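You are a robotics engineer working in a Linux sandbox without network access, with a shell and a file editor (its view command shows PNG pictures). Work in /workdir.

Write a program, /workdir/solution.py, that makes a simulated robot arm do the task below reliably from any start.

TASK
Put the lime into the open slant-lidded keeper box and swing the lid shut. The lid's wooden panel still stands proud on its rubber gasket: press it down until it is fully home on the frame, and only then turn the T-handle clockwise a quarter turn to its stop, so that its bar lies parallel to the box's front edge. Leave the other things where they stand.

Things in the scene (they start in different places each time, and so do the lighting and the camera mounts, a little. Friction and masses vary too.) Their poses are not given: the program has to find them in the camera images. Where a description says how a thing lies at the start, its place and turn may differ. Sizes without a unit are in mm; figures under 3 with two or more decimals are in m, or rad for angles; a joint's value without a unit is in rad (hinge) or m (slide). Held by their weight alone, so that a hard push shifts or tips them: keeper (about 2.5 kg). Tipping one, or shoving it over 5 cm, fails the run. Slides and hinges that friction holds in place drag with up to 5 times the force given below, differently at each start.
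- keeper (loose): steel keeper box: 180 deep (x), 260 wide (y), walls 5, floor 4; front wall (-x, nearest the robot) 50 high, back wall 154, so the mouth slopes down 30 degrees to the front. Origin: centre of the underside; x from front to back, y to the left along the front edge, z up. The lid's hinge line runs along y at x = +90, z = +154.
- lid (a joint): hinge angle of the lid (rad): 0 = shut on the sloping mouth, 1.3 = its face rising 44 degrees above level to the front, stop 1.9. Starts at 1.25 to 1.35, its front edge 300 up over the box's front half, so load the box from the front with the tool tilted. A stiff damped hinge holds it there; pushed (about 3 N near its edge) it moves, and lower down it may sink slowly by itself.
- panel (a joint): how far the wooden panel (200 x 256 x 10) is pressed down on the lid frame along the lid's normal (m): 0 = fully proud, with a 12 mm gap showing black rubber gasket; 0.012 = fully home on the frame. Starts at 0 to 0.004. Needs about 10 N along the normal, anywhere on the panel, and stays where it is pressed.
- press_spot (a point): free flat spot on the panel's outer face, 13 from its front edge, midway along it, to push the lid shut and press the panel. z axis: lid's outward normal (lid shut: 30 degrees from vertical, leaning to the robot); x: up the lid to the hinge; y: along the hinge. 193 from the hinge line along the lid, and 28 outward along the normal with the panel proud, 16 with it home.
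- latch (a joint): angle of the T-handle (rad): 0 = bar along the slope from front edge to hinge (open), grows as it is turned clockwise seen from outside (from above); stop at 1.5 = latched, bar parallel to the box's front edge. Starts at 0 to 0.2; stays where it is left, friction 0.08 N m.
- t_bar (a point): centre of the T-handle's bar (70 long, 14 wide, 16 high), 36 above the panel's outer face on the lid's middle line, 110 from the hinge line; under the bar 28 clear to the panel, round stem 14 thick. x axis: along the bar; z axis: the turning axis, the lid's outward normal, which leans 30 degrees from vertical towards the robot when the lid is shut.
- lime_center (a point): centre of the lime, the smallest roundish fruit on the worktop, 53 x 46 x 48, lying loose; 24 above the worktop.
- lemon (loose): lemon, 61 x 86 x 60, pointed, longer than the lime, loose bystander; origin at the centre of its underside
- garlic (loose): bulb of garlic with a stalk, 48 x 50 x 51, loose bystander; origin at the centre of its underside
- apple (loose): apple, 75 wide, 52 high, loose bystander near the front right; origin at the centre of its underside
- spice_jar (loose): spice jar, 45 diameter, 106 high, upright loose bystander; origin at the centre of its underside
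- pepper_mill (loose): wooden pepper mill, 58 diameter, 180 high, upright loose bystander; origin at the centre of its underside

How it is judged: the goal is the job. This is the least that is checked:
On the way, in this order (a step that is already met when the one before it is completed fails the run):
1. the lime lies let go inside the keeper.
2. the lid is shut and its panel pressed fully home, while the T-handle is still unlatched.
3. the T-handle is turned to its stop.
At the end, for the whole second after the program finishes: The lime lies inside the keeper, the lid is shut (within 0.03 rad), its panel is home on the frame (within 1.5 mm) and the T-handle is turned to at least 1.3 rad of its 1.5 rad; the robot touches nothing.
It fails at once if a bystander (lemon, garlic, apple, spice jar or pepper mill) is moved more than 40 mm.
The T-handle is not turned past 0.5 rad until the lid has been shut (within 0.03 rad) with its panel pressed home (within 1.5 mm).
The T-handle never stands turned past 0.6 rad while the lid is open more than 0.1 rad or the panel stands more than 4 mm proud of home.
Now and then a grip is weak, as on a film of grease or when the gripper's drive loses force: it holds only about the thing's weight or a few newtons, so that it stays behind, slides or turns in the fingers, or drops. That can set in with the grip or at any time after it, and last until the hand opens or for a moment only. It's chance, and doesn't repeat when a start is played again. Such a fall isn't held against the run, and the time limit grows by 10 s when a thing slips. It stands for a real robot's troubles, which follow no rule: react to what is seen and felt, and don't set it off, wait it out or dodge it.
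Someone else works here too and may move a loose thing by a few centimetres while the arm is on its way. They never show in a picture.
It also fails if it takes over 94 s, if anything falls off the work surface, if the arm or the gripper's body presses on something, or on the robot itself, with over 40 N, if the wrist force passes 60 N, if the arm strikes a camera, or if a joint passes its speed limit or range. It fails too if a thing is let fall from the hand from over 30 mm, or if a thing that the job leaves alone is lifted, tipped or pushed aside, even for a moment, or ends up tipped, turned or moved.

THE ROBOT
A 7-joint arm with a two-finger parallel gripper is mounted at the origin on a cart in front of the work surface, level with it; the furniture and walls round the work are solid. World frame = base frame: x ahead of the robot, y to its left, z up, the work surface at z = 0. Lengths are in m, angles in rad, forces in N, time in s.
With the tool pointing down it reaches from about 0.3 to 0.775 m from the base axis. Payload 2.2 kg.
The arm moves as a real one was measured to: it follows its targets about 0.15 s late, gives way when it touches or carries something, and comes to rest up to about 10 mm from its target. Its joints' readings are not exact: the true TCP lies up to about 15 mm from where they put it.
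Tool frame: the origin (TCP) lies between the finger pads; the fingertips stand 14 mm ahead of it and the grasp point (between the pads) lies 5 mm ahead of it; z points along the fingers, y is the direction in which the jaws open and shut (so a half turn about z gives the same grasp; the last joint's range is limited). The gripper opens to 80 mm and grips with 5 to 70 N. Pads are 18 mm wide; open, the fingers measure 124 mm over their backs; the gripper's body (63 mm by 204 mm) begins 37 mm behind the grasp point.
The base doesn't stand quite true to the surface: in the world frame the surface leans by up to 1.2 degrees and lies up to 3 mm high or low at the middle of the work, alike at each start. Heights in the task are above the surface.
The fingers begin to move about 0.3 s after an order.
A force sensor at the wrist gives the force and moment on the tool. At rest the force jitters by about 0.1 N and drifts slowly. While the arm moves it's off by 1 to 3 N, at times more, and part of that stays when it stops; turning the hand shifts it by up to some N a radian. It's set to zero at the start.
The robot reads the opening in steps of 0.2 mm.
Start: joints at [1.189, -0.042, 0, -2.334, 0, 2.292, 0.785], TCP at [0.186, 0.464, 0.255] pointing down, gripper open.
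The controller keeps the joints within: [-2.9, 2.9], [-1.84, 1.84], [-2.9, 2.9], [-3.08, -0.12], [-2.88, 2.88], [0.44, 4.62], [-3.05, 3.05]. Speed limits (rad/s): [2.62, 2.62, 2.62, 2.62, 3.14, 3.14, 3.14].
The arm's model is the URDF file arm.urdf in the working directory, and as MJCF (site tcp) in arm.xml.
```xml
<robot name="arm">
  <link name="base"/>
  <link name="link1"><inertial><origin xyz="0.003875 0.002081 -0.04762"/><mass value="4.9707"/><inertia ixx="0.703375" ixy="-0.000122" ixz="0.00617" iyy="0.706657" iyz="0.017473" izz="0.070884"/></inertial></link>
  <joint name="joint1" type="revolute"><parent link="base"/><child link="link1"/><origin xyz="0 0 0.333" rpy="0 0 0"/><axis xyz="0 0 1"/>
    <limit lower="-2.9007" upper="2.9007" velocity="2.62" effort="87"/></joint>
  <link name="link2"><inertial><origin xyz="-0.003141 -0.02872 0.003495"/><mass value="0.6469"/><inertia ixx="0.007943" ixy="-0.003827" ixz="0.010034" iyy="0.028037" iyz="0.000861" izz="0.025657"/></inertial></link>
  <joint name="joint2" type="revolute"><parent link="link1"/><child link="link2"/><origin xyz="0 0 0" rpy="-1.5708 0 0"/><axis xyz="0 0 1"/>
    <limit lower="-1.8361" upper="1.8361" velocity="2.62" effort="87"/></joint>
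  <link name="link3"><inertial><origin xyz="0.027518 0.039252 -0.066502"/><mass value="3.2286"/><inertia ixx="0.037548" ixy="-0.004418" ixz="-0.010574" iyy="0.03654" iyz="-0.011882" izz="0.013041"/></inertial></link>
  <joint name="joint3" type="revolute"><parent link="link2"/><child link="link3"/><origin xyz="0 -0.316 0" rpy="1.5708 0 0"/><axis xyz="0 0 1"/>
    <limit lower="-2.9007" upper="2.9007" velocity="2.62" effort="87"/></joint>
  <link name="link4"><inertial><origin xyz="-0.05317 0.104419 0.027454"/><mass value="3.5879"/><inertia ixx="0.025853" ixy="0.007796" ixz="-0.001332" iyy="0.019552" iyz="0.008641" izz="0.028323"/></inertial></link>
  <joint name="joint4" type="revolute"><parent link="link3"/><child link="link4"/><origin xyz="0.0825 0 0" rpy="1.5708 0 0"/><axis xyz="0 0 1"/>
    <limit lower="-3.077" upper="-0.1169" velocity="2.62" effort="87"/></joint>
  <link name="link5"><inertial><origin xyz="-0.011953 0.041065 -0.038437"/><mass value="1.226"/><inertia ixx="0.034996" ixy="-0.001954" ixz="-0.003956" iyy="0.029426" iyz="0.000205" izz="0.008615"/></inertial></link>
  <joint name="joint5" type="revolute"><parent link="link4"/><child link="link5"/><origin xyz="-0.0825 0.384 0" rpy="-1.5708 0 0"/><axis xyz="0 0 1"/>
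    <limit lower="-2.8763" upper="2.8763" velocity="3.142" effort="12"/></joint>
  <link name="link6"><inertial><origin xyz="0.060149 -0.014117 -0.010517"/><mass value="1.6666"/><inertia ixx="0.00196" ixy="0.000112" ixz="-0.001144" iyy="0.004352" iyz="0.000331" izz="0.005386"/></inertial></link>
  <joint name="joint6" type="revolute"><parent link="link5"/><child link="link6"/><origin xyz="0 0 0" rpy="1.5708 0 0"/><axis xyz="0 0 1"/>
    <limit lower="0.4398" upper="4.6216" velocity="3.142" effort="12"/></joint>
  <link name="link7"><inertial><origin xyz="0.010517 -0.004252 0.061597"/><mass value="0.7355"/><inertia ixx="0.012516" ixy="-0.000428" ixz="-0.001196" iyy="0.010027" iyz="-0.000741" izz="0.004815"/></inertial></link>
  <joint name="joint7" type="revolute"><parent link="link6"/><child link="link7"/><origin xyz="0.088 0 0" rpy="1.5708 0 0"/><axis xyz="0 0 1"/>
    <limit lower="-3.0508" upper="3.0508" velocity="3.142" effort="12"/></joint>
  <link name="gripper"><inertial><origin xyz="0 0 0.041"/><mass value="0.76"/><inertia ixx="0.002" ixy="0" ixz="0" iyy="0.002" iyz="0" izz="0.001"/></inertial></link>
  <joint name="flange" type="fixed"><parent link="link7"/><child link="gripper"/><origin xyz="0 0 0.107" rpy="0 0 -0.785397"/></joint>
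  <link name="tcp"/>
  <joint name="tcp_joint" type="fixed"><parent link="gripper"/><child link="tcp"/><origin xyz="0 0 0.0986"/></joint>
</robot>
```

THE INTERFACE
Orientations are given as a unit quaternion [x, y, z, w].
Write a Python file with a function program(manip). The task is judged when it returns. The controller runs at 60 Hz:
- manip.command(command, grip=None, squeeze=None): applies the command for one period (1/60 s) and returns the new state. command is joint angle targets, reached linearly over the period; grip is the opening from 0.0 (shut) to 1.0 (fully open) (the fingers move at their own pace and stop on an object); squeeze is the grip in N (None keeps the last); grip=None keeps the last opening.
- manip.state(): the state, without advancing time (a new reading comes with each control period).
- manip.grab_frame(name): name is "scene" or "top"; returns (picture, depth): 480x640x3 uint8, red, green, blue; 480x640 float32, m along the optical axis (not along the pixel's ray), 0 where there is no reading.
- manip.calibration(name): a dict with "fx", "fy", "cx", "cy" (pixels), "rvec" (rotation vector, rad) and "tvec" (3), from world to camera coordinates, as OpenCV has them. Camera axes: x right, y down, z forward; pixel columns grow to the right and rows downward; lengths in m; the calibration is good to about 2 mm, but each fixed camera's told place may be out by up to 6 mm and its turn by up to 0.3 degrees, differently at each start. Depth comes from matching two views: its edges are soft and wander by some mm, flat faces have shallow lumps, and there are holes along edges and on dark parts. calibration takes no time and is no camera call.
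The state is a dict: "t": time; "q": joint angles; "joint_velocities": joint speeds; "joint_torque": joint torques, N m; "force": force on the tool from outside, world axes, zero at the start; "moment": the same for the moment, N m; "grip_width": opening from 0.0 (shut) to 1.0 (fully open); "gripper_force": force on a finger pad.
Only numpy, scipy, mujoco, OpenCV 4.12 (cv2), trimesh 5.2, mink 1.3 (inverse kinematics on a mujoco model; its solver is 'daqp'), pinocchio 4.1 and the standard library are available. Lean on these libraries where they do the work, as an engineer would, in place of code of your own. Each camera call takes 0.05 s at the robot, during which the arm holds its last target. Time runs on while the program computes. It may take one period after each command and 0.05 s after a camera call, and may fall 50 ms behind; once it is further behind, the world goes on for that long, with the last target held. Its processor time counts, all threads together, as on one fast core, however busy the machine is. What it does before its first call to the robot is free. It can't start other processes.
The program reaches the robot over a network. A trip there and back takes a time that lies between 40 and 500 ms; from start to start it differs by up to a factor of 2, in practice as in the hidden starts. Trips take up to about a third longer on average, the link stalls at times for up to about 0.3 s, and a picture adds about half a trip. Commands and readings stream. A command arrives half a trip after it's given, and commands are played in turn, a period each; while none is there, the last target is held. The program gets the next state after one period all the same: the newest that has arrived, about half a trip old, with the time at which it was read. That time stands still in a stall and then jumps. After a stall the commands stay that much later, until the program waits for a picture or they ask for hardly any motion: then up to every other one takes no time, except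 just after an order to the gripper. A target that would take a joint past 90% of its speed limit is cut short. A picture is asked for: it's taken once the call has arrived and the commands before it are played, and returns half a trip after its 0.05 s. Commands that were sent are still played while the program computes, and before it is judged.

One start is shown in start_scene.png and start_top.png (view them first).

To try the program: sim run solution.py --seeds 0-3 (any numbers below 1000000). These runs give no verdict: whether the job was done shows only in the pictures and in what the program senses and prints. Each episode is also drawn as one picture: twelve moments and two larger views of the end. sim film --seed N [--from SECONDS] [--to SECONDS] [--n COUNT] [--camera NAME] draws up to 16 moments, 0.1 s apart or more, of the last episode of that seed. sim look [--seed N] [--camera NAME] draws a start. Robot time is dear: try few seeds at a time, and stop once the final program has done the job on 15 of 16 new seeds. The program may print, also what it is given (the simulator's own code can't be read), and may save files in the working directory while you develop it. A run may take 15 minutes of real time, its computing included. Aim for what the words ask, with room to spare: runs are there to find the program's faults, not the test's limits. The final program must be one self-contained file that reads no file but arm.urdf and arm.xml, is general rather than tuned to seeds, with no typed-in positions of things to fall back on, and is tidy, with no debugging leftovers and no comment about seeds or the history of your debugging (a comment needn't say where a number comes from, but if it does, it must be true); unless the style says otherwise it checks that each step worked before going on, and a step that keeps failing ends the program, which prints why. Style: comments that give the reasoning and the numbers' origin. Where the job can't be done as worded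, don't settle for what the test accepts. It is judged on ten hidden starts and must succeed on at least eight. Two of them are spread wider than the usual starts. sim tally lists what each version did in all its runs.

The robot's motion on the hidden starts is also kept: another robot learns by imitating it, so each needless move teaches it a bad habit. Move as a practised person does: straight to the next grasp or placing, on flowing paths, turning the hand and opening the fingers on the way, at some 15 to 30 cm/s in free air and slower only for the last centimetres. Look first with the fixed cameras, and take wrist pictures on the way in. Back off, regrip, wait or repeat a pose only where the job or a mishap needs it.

View /workdir/start_scene.png

View /workdir/start_top.png

```bash
cd /workdir; ls -la; cat arm.xml; sim --help; sim run --help; sim look --help; sim film --help; nproc
```

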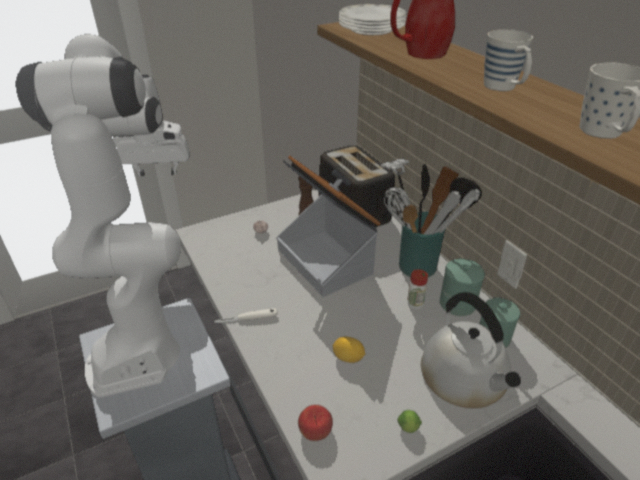

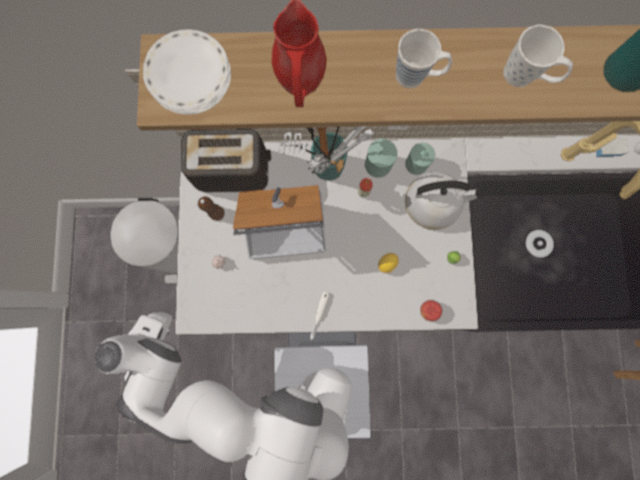

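```text
total 948
drwxr-xr-x  3 agent agent   4096 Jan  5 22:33 .
drwxr-xr-x 23 root  root    4096 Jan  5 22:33 ..
-rw-r--r--  1 agent agent   3568 Jan  1  1970 arm.urdf
-rw-r--r--  1 agent agent   2540 Jan  1  1970 arm.xml
drwxr-xr-x  2 agent agent   4096 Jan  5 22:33 pics
-rw-r--r--  1 agent agent 455711 Jan  1  1970 start_scene.png
-rw-r--r--  1 agent agent 488307 Jan  1  1970 start_top.png
<mujoco model="arm">
  <compiler angle="radian" eulerseq="XYZ"/>
  <worldbody>
    <body name="link1" pos="0 0 0.333" euler="0 0 0">
      <joint name="joint1" axis="0 0 1" range="-2.9007 2.9007" armature="0.178"/>
      <inertial pos="0.003875 0.002081 -0.04762" mass="4.9707" fullinertia="0.703375 0.706657 0.070884 -0.000122 0.00617 0.017473"/>
      <body name="link2" pos="0 0 0" euler="-1.5708 0 0">
        <joint name="joint2" axis="0 0 1" range="-1.8361 1.8361" armature="0.224"/>
        <inertial pos="-0.003141 -0.02872 0.003495" mass="0.6469" fullinertia="0.007943 0.028037 0.025657 -0.003827 0.010034 0.000861"/>
        <body name="link3" pos="0 -0.316 0" euler="1.5708 0 0">
          <joint name="joint3" axis="0 0 1" range="-2.9007 2.9007" armature="0.163"/>
          <inertial pos="0.027518 0.039252 -0.066502" mass="3.2286" fullinertia="0.037548 0.03654 0.013041 -0.004418 -0.010574 -0.011882"/>
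          <body name="link4" pos="0.0825 0 0" euler="1.5708 0 0">
            <joint name="joint4" axis="0 0 1" range="-3.077 -0.1169" armature="0.0147"/>
            <inertial pos="-0.05317 0.104419 0.027454" mass="3.5879" fullinertia="0.025853 0.019552 0.028323 0.007796 -0.001332 0.008641"/>
            <body name="link5" pos="-0.0825 0.384 0" euler="-1.5708 0 0">
              <joint name="joint5" axis="0 0 1" range="-2.8763 2.8763" armature="0.0793"/>
              <inertial pos="-0.011953 0.041065 -0.038437" mass="1.226" fullinertia="0.034996 0.029426 0.008615 -0.001954 -0.003956 0.000205"/>
              <body name="link6" pos="0 0 0" euler="1.5708 0 0">
                <joint name="joint6" axis="0 0 1" range="0.4398 4.6216" armature="0.0414"/>
                <inertial pos="0.060149 -0.014117 -0.010517" mass="1.6666" fullinertia="0.00196 0.004352 0.005386 0.000112 -0.001144 0.000331"/>
                <body name="link7" pos="0.088 0 0" euler="1.5708 0 0">
                  <joint name="joint7" axis="0 0 1" range="-3.0508 3.0508" armature="0.0268"/>
                  <inertial pos="0.010517 -0.004252 0.061597" mass="0.7355" fullinertia="0.012516 0.010027 0.004815 -0.000428 -0.001196 -0.000741"/>
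                  <body name="gripper" pos="0 0 0.107" euler="0 0 -0.785397">
                    <inertial pos="0 0 0.041" mass="0.76" diaginertia="0.002 0.002 0.001"/>
                    <site name="tcp" pos="0 0 0.0986"/>
                  </body>
                </body>
              </body>
            </body>
          </body>
        </body>
      </body>
    </body>
  </worldbody>
</mujoco>usage: sim [-h] {run,look,film,tally} ...

positional arguments:
  {run,look,film,tally}

options:
  -h, --help            show this help message and exit
usage: sim run [-h] [--seeds SEEDS] [--film] program

positional arguments:
  program

options:
  -h, --help     show this help message and exit
  --seeds SEEDS
  --film
usage: sim look [-h] [--seed SEED] [--camera CAMERA]

options:
  -h, --help       show this help message and exit
  --seed SEED
  --camera CAMERA
usage: sim film [-h] [--seed SEED] [--from START] [--to STOP] [--n N]
                [--camera CAMERA]

options:
  -h, --help       show this help message and exit
  --seed SEED
  --from START
  --to STOP
  --n N
  --camera CAMERA
4
```

```bash
cd /workdir; mkdir -p data; cat > cap.py <<'E'
import numpy as np, pickle, time, os
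def program(manip):
    d={}
    s=manip.state(); print(s)
    for n in ("scene","top"):
        d[n+'_cal']=manip.calibration(n)
        d[n]=manip.grab_frame(n); print(manip.state()['t'])
    d['top2']=manip.grab_frame('top')
    d['s']=s
    h=abs(int(d['top_cal']['tvec'][0]*1e7))
    print('hash',h, d['top_cal'], d['scene_cal'])
    pickle.dump(d,open(f'data/cap_{h}.pkl','wb'))
E
time sim run cap.py --seeds 0-7; ls data pics
```

```text
seed 0: ran (1.77 s)
  peaks (forces smoothed over 0.04 s; joint_speed as a share of its limit): {'wrist_N': 0.04, 'joint_speed': 0.0}
  printed:
    {'t': 0.0, 'q': array([ 1.18889349e+00, -4.22370366e-02,  1.12652477e-04, -2.33628190e+00,
           -1.76764548e-07,  2.29226167e+00,  7.85412498e-01]), 'joint_velocities': array([-0.00066994, -0.00110298, -0.00082117, -0.0003485 ,  0.00012916,
            0.00095741,  0.00034722]), 'joint_torque': array([ 9.18542615e-02, -2.64747291e+01,  6.14648334e-02,  2.13103152e+01,
            4.74014422e-01,  2.41572242e+00, -1.87911510e-02]), 'force': array([0., 0., 0.]), 'moment': array([-0.00165366, -0.00106965, -0.00248737]), 'gripper_force': 0.0, 'grip_width': 1.0013416149068322}
    0.1167
    0.2417
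    hash 83100 {'fx': 423.2901981724242, 'fy': 423.2901981724242, 'cx': 321.4254300056032, 'cy': 247.10596447635794, 'rvec': array([ 2.16467991, -2.15576786,  0.17074809]), 'tvec': array([0.00831002, 0.51399032, 1.43960238])} {'fx': 509.02545403869607, 'fy': 509.02545403869607, 'cx': 317.59780072047596, 'cy': 239.9834164014643, 'rvec': array([ 2.17978971, -0.56719394,  0.24774172]), 'tvec': array([-0.41186025,  0.28967731,  1.26723602])}
seed 1: ran (1.72 s)
  peaks (forces smoothed over 0.04 s; joint_speed as a share of its limit): {'wrist_N': 0.04, 'joint_speed': 0.0}
  printed:
    {'t': 0.0, 'q': array([ 1.18890148e+00, -4.22297138e-02,  1.01509298e-04, -2.33628986e+00,
            2.08039618e-06,  2.29228280e+00,  7.85396704e-01]), 'joint_velocities': array([-0.00056565, -0.00083811,  0.00053953,  0.00026849,  0.00021868,
            0.00041605,  0.00055155]), 'joint_torque': array([ 9.26147064e-02, -2.64690707e+01,  6.41850481e-02,  2.13170509e+01,
            4.79054881e-01,  2.41789566e+00, -1.88797468e-02]), 'force': array([0., 0., 0.]), 'moment': array([ 0.00245456, -0.00561593,  0.00166153]), 'gripper_force': 0.0, 'grip_width': 1.0013416149068322}
    0.1083
    0.2417
    hash 8061 {'fx': 423.2901981724242, 'fy': 423.2901981724242, 'cx': 321.4254300056032, 'cy': 247.10596447635794, 'rvec': array([ 2.15557455, -2.19434384,  0.14937838]), 'tvec': array([8.06149545e-04, 4.77723425e-01, 1.44734253e+00])} {'fx': 509.02545403869607, 'fy': 509.02545403869607, 'cx': 317.59780072047596, 'cy': 239.9834164014643, 'rvec': array([ 2.18420066, -0.55025576,  0.2729624 ]), 'tvec': array([-0.43857617,  0.30041552,  1.24406982])}
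seed 2: ran (1.81 s)
  peaks (forces smoothed over 0.04 s; joint_speed as a share of its limit): {'wrist_N': 0.04, 'joint_speed': 0.0}
  printed:
    {'t': 0.0, 'q': array([ 1.18891224e+00, -4.22294404e-02,  1.06648334e-04, -2.33628265e+00,
           -6.61285531e-06,  2.29228921e+00,  7.85402029e-01]), 'joint_velocities': array([ 4.87852918e-04, -5.53552957e-04,  1.96898640e-04, -8.68451081e-04,
            1.30641188e-04,  5.21413046e-05,  3.31087627e-04]), 'joint_torque': array([ 9.17521812e-02, -2.64742645e+01,  5.57280735e-02,  2.13102535e+01,
            4.75564610e-01,  2.41610645e+00, -2.49116402e-02]), 'force': array([0., 0., 0.]), 'moment': array([ 0.00061817,  0.00322505, -0.00175648]), 'gripper_force': 0.0, 'grip_width': 1.0013416149068322}
    0.2167
    0.35
    hash 129269 {'fx': 423.2901981724242, 'fy': 423.2901981724242, 'cx': 321.4254300056032, 'cy': 247.10596447635794, 'rvec': array([ 2.12830356, -2.18956098,  0.15957313]), 'tvec': array([0.01292699, 0.49769498, 1.46762672])} {'fx': 509.02545403869607, 'fy': 509.02545403869607, 'cx': 317.59780072047596, 'cy': 239.9834164014643, 'rvec': array([ 2.19506811, -0.53854392,  0.27272828]), 'tvec': array([-0.42724722,  0.27505265,  1.27239757])}
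seed 3: ran (1.79 s)
  peaks (forces smoothed over 0.04 s; joint_speed as a share of its limit): {'wrist_N': 0.04, 'joint_speed': 0.0}
  printed:
    {'t': 0.0, 'q': array([ 1.18890449e+00, -4.22308781e-02,  9.86676726e-05, -2.33628356e+00,
            1.28344883e-05,  2.29227859e+00,  7.85404549e-01]), 'joint_velocities': array([ 0.00011557, -0.00041279, -0.00037126, -0.00070239, -0.00021489,
           -0.00055926,  0.00023808]), 'joint_torque': array([ 9.74969650e-02, -2.64718482e+01,  5.86822787e-02,  2.13050859e+01,
            4.75417501e-01,  2.41939075e+00, -1.76988078e-02]), 'force': array([0., 0., 0.]), 'moment': array([-0.00163362, -0.00227102, -0.00347279]), 'gripper_force': 0.0, 'grip_width': 1.0013416149068322}
    0.125
    0.3083
    hash 37468 {'fx': 423.2901981724242, 'fy': 423.2901981724242, 'cx': 321.4254300056032, 'cy': 247.10596447635794, 'rvec': array([ 2.15449306, -2.17943542,  0.14701873]), 'tvec': array([0.00374686, 0.49278715, 1.46721557])} {'fx': 509.02545403869607, 'fy': 509.02545403869607, 'cx': 317.59780072047596, 'cy': 239.9834164014643, 'rvec': array([ 2.19831063, -0.49848264,  0.2789943 ]), 'tvec': array([-0.42606363,  0.2831396 ,  1.2656734 ])}
seed 4: ran (1.66 s)
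  peaks (forces smoothed over 0.04 s; joint_speed as a share of its limit): {'wrist_N': 0.04, 'joint_speed': 0.0}
  printed:
    {'t': 0.0, 'q': array([ 1.18890336e+00, -4.22293775e-02,  1.04392010e-04, -2.33627715e+00,
            3.74716863e-06,  2.29227805e+00,  7.85387209e-01]), 'joint_velocities': array([-1.62944535e-04, -1.12431785e-03, -5.57935728e-04, -1.80299582e-04,
            5.86434987e-05, -2.68177551e-04,  2.36231266e-04]), 'joint_torque': array([ 9.37828079e-02, -2.64788439e+01,  5.66145039e-02,  2.13112912e+01,
            4.72843410e-01,  2.42355566e+00, -2.62823947e-02]), 'force': array([0., 0., 0.]), 'moment': array([ 0.00645042, -0.00463296,  0.00692702]), 'gripper_force': 0.0, 'grip_width': 1.0013416149068322}
    0.0917
    0.2083
    hash 33898 {'fx': 423.2901981724242, 'fy': 423.2901981724242, 'cx': 321.4254300056032, 'cy': 247.10596447635794, 'rvec': array([ 2.12737388, -2.19443023,  0.17861625]), 'tvec': array([0.00338985, 0.51766052, 1.43047005])} {'fx': 509.02545403869607, 'fy': 509.02545403869607, 'cx': 317.59780072047596, 'cy': 239.9834164014643, 'rvec': array([ 2.21301877, -0.54839342,  0.26934157]), 'tvec': array([-0.43303766,  0.28069219,  1.26505778])}
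seed 5: ran (1.92 s)
  peaks (forces smoothed over 0.04 s; joint_speed as a share of its limit): {'wrist_N': 0.04, 'joint_speed': 0.0}
  printed:
    {'t': 0.0, 'q': array([ 1.18890509e+00, -4.22378499e-02,  1.02314360e-04, -2.33629574e+00,
            5.26505273e-06,  2.29226801e+00,  7.85384789e-01]), 'joint_velocities': array([-3.06553614e-04, -1.43981008e-03, -1.36316957e-05, -3.59621550e-04,
            9.94792648e-05, -1.02482595e-03, -1.77274557e-04]), 'joint_torque': array([ 9.61429259e-02, -2.64802182e+01,  6.18005468e-02,  2.13024814e+01,
            4.71822332e-01,  2.41470119e+00, -1.64820303e-02]), 'force': array([0., 0., 0.]), 'moment': array([-0.00054513,  0.00145915,  0.00233904]), 'gripper_force': 0.0, 'grip_width': 1.0013416149068322}
    0.1
    0.4667
    hash 36142 {'fx': 423.2901981724242, 'fy': 423.2901981724242, 'cx': 321.4254300056032, 'cy': 247.10596447635794, 'rvec': array([ 2.13662976, -2.17591722,  0.17989699]), 'tvec': array([0.00361426, 0.5048093 , 1.4609701 ])} {'fx': 509.02545403869607, 'fy': 509.02545403869607, 'cx': 317.59780072047596, 'cy': 239.9834164014643, 'rvec': array([ 2.16714997, -0.57037837,  0.27451433]), 'tvec': array([-0.4299493 ,  0.32314394,  1.23340301])}
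seed 6: ran (1.69 s)
  peaks (forces smoothed over 0.04 s; joint_speed as a share of its limit): {'wrist_N': 0.04, 'joint_speed': 0.0}
  printed:
    {'t': 0.0, 'q': array([ 1.18889277e+00, -4.22391623e-02,  1.02025755e-04, -2.33628699e+00,
           -9.26827750e-06,  2.29228783e+00,  7.85398614e-01]), 'joint_velocities': array([ 9.02792889e-05, -1.18015044e-03, -4.58103042e-04, -1.27545734e-04,
           -6.97316040e-05, -3.11751127e-04,  3.03772675e-04]), 'joint_torque': array([ 9.85814332e-02, -2.64693639e+01,  6.17063163e-02,  2.13113303e+01,
            4.69322015e-01,  2.41900689e+00, -2.28303540e-02]), 'force': array([0., 0., 0.]), 'moment': array([0.00283782, 0.00103271, 0.0013162 ]), 'gripper_force': 0.0, 'grip_width': 1.0013416149068322}
    0.1
    0.2583
    hash 232689 {'fx': 423.2901981724242, 'fy': 423.2901981724242, 'cx': 321.4254300056032, 'cy': 247.10596447635794, 'rvec': array([ 2.18860388, -2.13477918,  0.15735052]), 'tvec': array([-0.02326895,  0.49051208,  1.46823494])} {'fx': 509.02545403869607, 'fy': 509.02545403869607, 'cx': 317.59780072047596, 'cy': 239.9834164014643, 'rvec': array([ 2.18991493, -0.56481044,  0.2588871 ]), 'tvec': array([-0.42587443,  0.31665937,  1.25567569])}
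seed 7: ran (1.72 s)
  peaks (forces smoothed over 0.04 s; joint_speed as a share of its limit): {'wrist_N': 0.04, 'joint_speed': 0.0}
  printed:
    {'t': 0.0, 'q': array([ 1.18889570e+00, -4.22291049e-02,  1.00323265e-04, -2.33629881e+00,
            3.81158107e-06,  2.29227059e+00,  7.85398194e-01]), 'joint_velocities': array([ 7.55475531e-05, -7.45001031e-04,  3.54769729e-04, -7.57245127e-04,
            4.79236698e-05,  1.53708496e-04, -3.08467743e-05]), 'joint_torque': array([ 1.03464803e-01, -2.64781881e+01,  5.22954701e-02,  2.13165666e+01,
            4.72427370e-01,  2.40963903e+00, -1.83752682e-02]), 'force': array([0., 0., 0.]), 'moment': array([-0.00346406,  0.00231983,  0.00628456]), 'gripper_force': 0.0, 'grip_width': 1.0013416149068322}
    0.1
    0.2583
    hash 226376 {'fx': 423.2901981724242, 'fy': 423.2901981724242, 'cx': 321.4254300056032, 'cy': 247.10596447635794, 'rvec': array([ 2.16650631, -2.19466151,  0.18058721]), 'tvec': array([-0.02263762,  0.48941753,  1.44018155])} {'fx': 509.02545403869607, 'fy': 509.02545403869607, 'cx': 317.59780072047596, 'cy': 239.9834164014643, 'rvec': array([ 2.15951436, -0.58264446,  0.28106292]), 'tvec': array([-0.43078063,  0.31211085,  1.24840517])}
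8 run
data:
cap_129269.pkl
cap_226376.pkl
cap_232689.pkl
cap_33898.pkl
cap_36142.pkl
cap_37468.pkl
cap_8061.pkl
cap_83100.pkl

pics:

real	0m18.957s
user	0m0.027s
sys	0m0.008s
```

```bash
cd /workdir; i=0; for h in 83100 8061 129269 37468 33898 36142 232689 226376; do mv data/cap_$h.pkl data/s$i.pkl; i=$((i+1)); done
cat > ut.py <<'E'
import numpy as np, pickle, cv2
def load(i): return pickle.load(open(f'data/s{i}.pkl','rb'))
def cloud(depth,c):
    R=cv2.Rodrigues(np.array(c['rvec']))[0]; t=np.array(c['tvec'])
    v,u=np.mgrid[:480,:640]
    P=np.stack([(u-c['cx'])/c['fx']*depth,(v-c['cy'])/c['fy']*depth,depth],-1)
    return (P-t)@R
def campos(c):
    R=cv2.Rodrigues(np.array(c['rvec']))[0]; return -R.T@c['tvec']
E
cat > v.py <<'E'
from ut import *
T=[];S=[]
for i in range(8):
    d=load(i); print(campos(d['top_cal']),campos(d['scene_cal']))
    T.append(cv2.resize(d['top'][0][110:350,165:485],None,fx=1.5,fy=1.5,interpolation=cv2.INTER_CUBIC))
    S.append(d['scene'][0][120:480,130:610])
cv2.imwrite('a.png',np.vstack([np.hstack(T[:4]),np.hstack(T[4:]),np.hstack(S[:4]),np.hstack(S[4:])])[...,::-1])
d=load(0)
o=[]
for n,sl in (('top',np.s_[150:300,200:400]),('scene',np.s_[140:305,220:440])):
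    P=cloud(d[n][1],d[n+'_cal']); z=cv2.applyColorMap(np.clip((P[...,2]+.02)/.36*255,0,255).astype('u1'),cv2.COLORMAP_TURBO); z[d[n][1]==0]=0
    o.append(np.hstack([cv2.resize(d[n][0][sl][...,::-1],(800,600),interpolation=cv2.INTER_NEAREST),cv2.resize(z[sl],(800,600),interpolation=cv2.INTER_NEAREST)]))
cv2.imwrite('b.png',np.vstack(o))
E
python v.py; python -c "import matplotlib; print(matplotlib.__version__)"
```

View /workdir/a.png

View /workdir/b.png

```text
[0.31281002 0.04095025 1.4957216 ] [-0.01068724 -0.92078073  1.00572241]
[0.31257359 0.03017542 1.49144491] [ 0.005491   -0.90234842  1.00799079]
[0.29892922 0.02320774 1.52049279] [-0.01532734 -0.9209153   1.0143322 ]
[0.31416478 0.02268353 1.51537477] [-0.00576239 -0.9091596   1.01834327]
[0.31475387 0.02831699 1.48807144] [ 7.58578566e-04 -8.98131616e-01  1.02958241e+00]
[0.28925983 0.02907922 1.51814436] [-0.00378162 -0.8931019   1.00643733]
[0.29704297 0.01037608 1.51937987] [ 0.00711145 -0.89242627  1.03047969]
[0.31388383 0.0390363  1.48799126] [-0.02462656 -0.91417176  1.00258872]
Traceback (most recent call last):
  File "<string>", line 1, in <module>
    import matplotlib; print(matplotlib.__version__)
    ^^^^^^^^^^^^^^^^^
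ModuleNotFoundError: No module named 'matplotlib'
```

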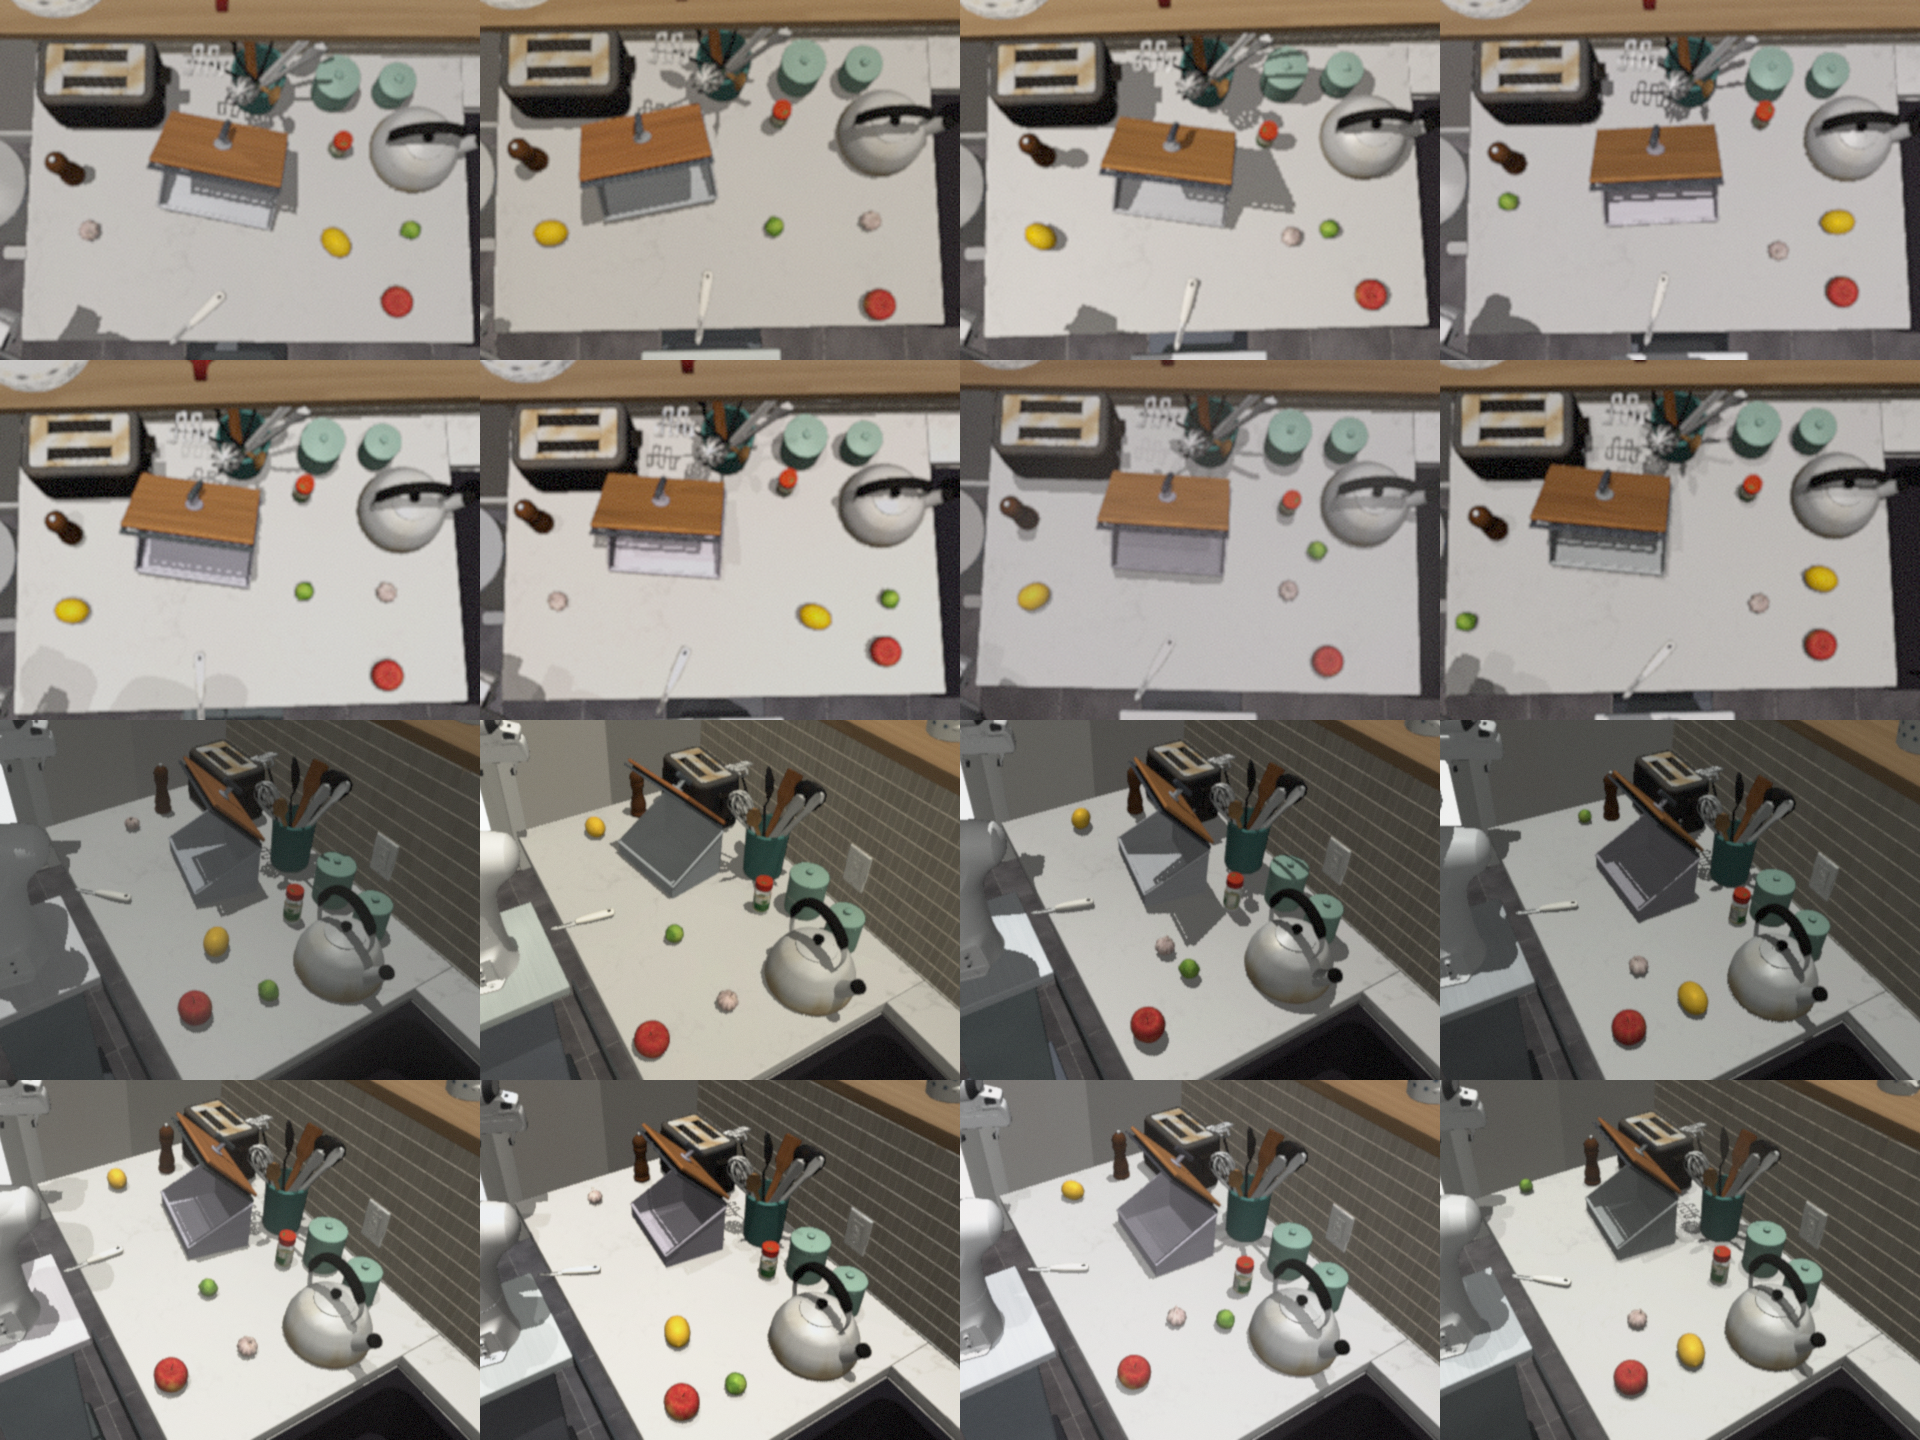

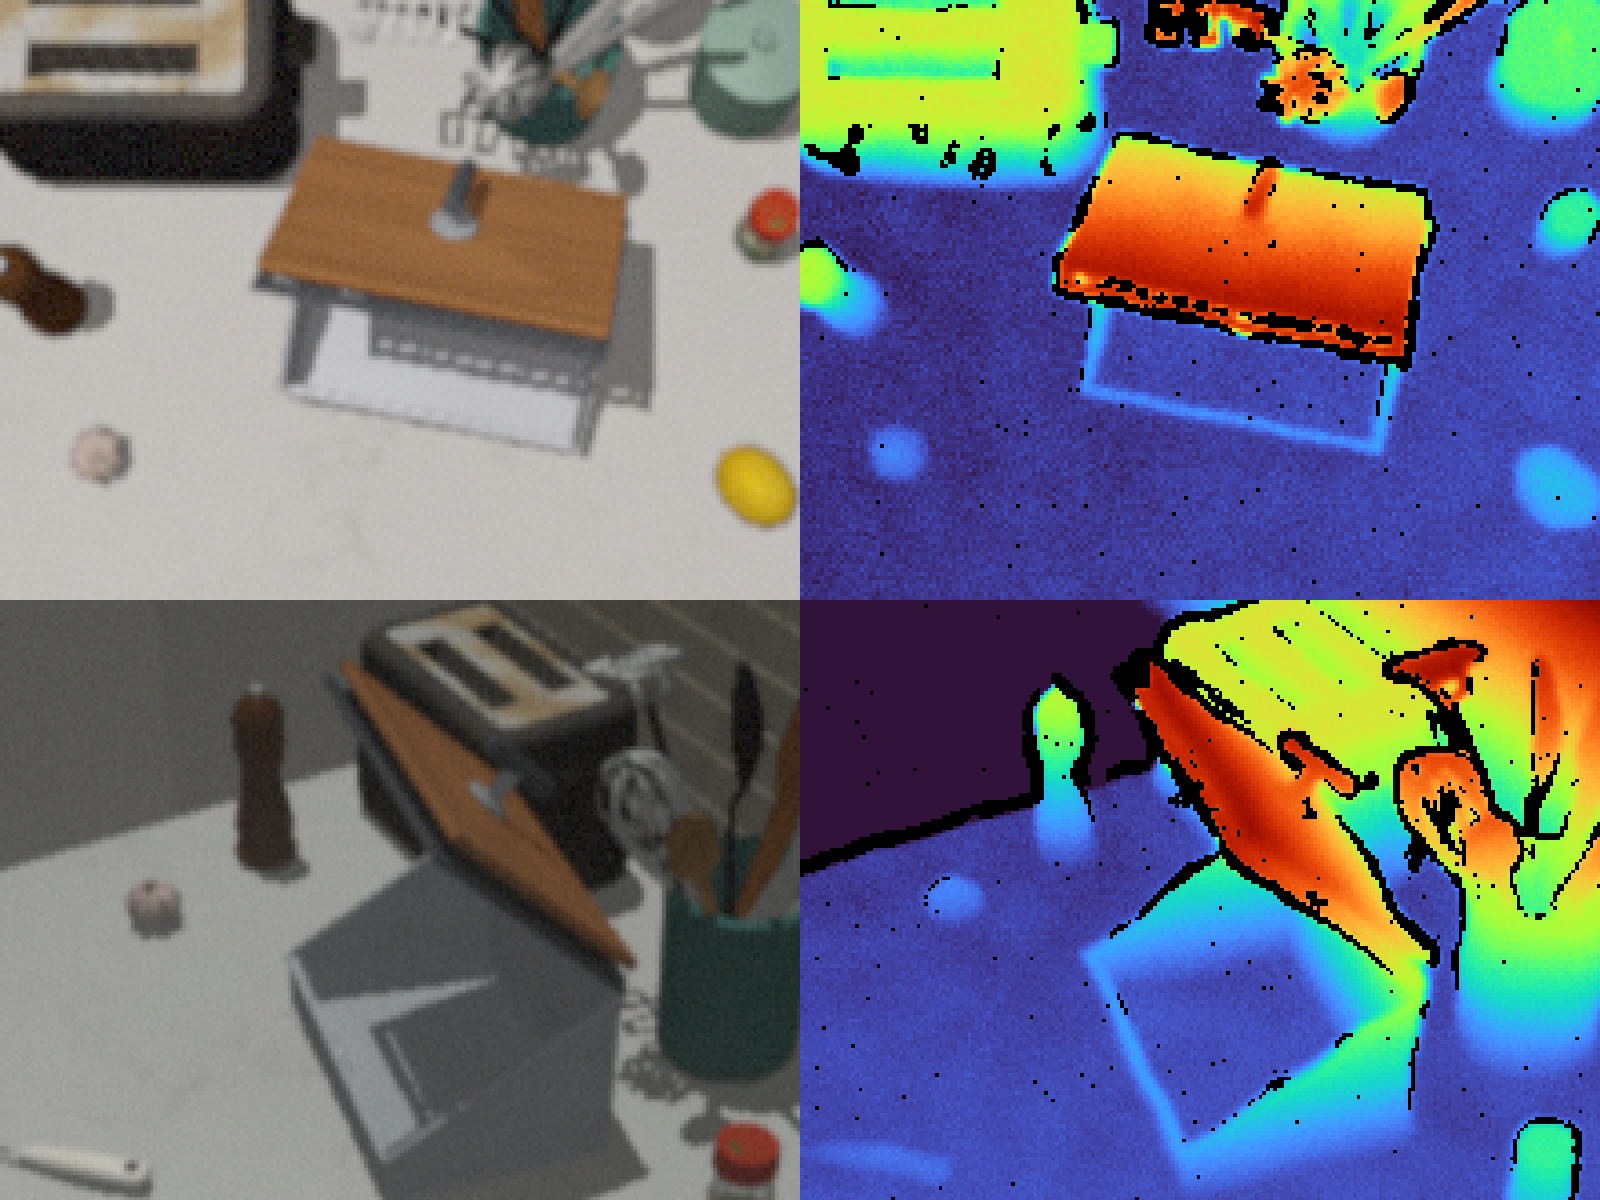

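```bash
cd /workdir; cat > v.py <<'E'
from ut import *
np.set_printoptions(precision=4,suppress=True,linewidth=150)
ims=[]
for i in range(8):
    d=load(i)
    for n in('top','scene'):
        img,dep=d[n];P=cloud(dep,d[n+'_cal'])
        m=(dep>0)&(P[...,0]>.25)&(P[...,0]<.8)&(abs(P[...,1])<.45)&(abs(P[...,2])<.03)
        p=P[m]
        for k in range(4):
            A=np.c_[p[:,0]-.5,p[:,1],np.ones(len(p))];c=np.linalg.lstsq(A,p[:,2],rcond=None)[0];r=p[:,2]-A@c;p=p[abs(r)<2.5*r.std()]
        hsv=cv2.cvtColor(img,cv2.COLOR_RGB2HSV)
        g=(hsv[...,0]>30)&(hsv[...,0]<55)&(hsv[...,1]>100)&(dep>0)&(P[...,2]<.07)&(P[...,2]>0)&(hsv[...,2]>40)
        nl,l,st,ce=cv2.connectedComponentsWithStats(g.astype('u1'));k=1+st[1:,4].argmax()
        w=(hsv[...,0]>5)&(hsv[...,0]<20)&(hsv[...,1]>100)&(dep>0)&(P[...,2]<.36)&(P[...,2]>.15)&(P[...,0]<.72)&(abs(P[...,1])<.3)
        print(i,n,c,r.std().round(4),'lime',P[l==k].mean(0),st[k,4],np.median(hsv[l==k],0),'wood',np.median(P[w],0),np.median(hsv[w],0))
    print('  temporal', np.std((d['top'][1]-d['top2'][1])[280:300,240:300][(d['top'][1]*d['top2'][1])[280:300,240:300]>0]))
    if i in(3,6):
        H=np.full((500,600),-.05)
        for n in('top','scene'):
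            P=cloud(d[n][1],d[n+'_cal'])[d[n][1]>0]
            r=((1.1-P[:,0])/.002).astype(int);c=((.6-P[:,1])/.002).astype(int);m=(r>=0)&(r<500)&(c>=0)&(c<600)
            np.maximum.at(H,(r[m],c[m]),P[m,2])
        H=cv2.dilate(H,np.ones((2,2)))
        im=cv2.applyColorMap(np.clip((H+.05)/.7*255,0,255).astype('u1'),cv2.COLORMAP_TURBO)
        im[::50]=128;im[:,::50]=128
        ims.append(im); print('shelf',np.median(H[110:120,300:320]))
cv2.imwrite('a.png',cv2.resize(np.hstack(ims),None,fx=1.5,fy=1.5))
E
python v.py
```

View /workdir/a.png

```text
0 top [-0.0024 -0.0197  0.0035] 0.0037 lime [ 0.4592 -0.3932  0.0496] 104 [ 40.  151.5 143. ] wood [0.5943 0.0409 0.2655] [ 14. 149. 144.]
0 scene [-0.005  -0.0137  0.0086] 0.0027 lime [ 0.4503 -0.405   0.0534] 210 [ 44.  115.  111.5] wood [ 0.5806 -0.0144  0.2725] [ 13. 139. 102.]
  temporal 0.0046530375
1 top [-0.0024 -0.0153 -0.0048] 0.0037 lime [ 0.4274 -0.1428  0.0352] 107 [ 39. 158. 139.] wood [0.5784 0.1328 0.2541] [ 14. 161. 147.]
1 scene [ 0.0024 -0.015   0.0006] 0.0026 lime [ 0.4306 -0.1593  0.0367] 231 [ 40. 150. 137.] wood [0.5666 0.0278 0.2858] [ 13. 154.  88.]
  temporal 0.0047945874
2 top [ 0.0007 -0.0179  0.0049] 0.0038 lime [ 0.4336 -0.3118  0.0486] 101 [ 39. 151. 151.] wood [0.5769 0.0465 0.268 ] [ 15. 155. 144.]
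2 scene [ 0.0011 -0.0132  0.0019] 0.0027 lime [ 0.4241 -0.3163  0.0391] 265 [ 42. 151. 101.] wood [ 0.5634 -0.0085  0.2638] [ 14. 153. 107.]
  temporal 0.0048113973
3 top [-0.0039 -0.0228  0.0033] 0.0038 lime [0.5079 0.3898 0.0312] 94 [ 39.  148.  143.5] wood [0.5653 0.0321 0.2683] [ 14. 149. 127.]
3 scene [ 0.0024 -0.0214  0.0008] 0.0028 lime [0.5043 0.3862 0.0225] 113 [ 40. 145.  98.] wood [ 0.5435 -0.057   0.2873] [ 14. 149.  75.]
  temporal 0.004869633
shelf 0.6167450325881956
4 top [-0.0044 -0.0181 -0.008 ] 0.0037 lime [ 0.4545 -0.1687  0.0356] 95 [ 39. 155. 156.] wood [0.6009 0.0705 0.2547] [ 14. 151. 156.]
4 scene [-0.0009 -0.0179  0.0073] 0.0027 lime [ 0.4501 -0.1839  0.0477] 169 [ 42. 122. 156.] wood [0.5954 0.0169 0.2621] [ 13. 143. 144.]
  temporal 0.004889785
5 top [-0.0037 -0.0197 -0.0064] 0.0038 lime [ 0.4198 -0.4136  0.0419] 99 [ 39. 157. 148.] wood [0.5986 0.1091 0.2527] [ 14. 161. 142.]
5 scene [ 0.0002 -0.0195  0.0012] 0.0027 lime [ 0.4177 -0.4256  0.0461] 338 [ 41. 152. 149.] wood [0.5844 0.0449 0.2658] [ 14. 158. 128.]
  temporal 0.0048667095
6 top [-0.0012 -0.022   0.0024] 0.0038 lime [ 0.5353 -0.297   0.0507] 75 [ 41. 116. 148.] wood [0.5866 0.0475 0.2674] [ 14. 126. 146.]
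6 scene [ 0.0012 -0.0183  0.0052] 0.0027 lime [ 0.5326 -0.3023  0.0455] 192 [ 43. 122. 150.] wood [ 0.5778 -0.0191  0.2743] [ 14. 137. 142.]
  temporal 0.004914107
shelf 0.6174661023619069
7 top [ 0.0041 -0.0178  0.0001] 0.0036 lime [0.3681 0.4459 0.0304] 117 [ 41. 156. 129.] wood [0.5912 0.1192 0.2633] [ 14. 159. 121.]
7 scene [-0.0027 -0.0158 -0.0001] 0.0027 lime [0.3632 0.4423 0.0252] 94 [ 42.  131.5 122.5] wood [0.5817 0.0526 0.2651] [ 14. 144. 115.]
  temporal 0.004761231
```

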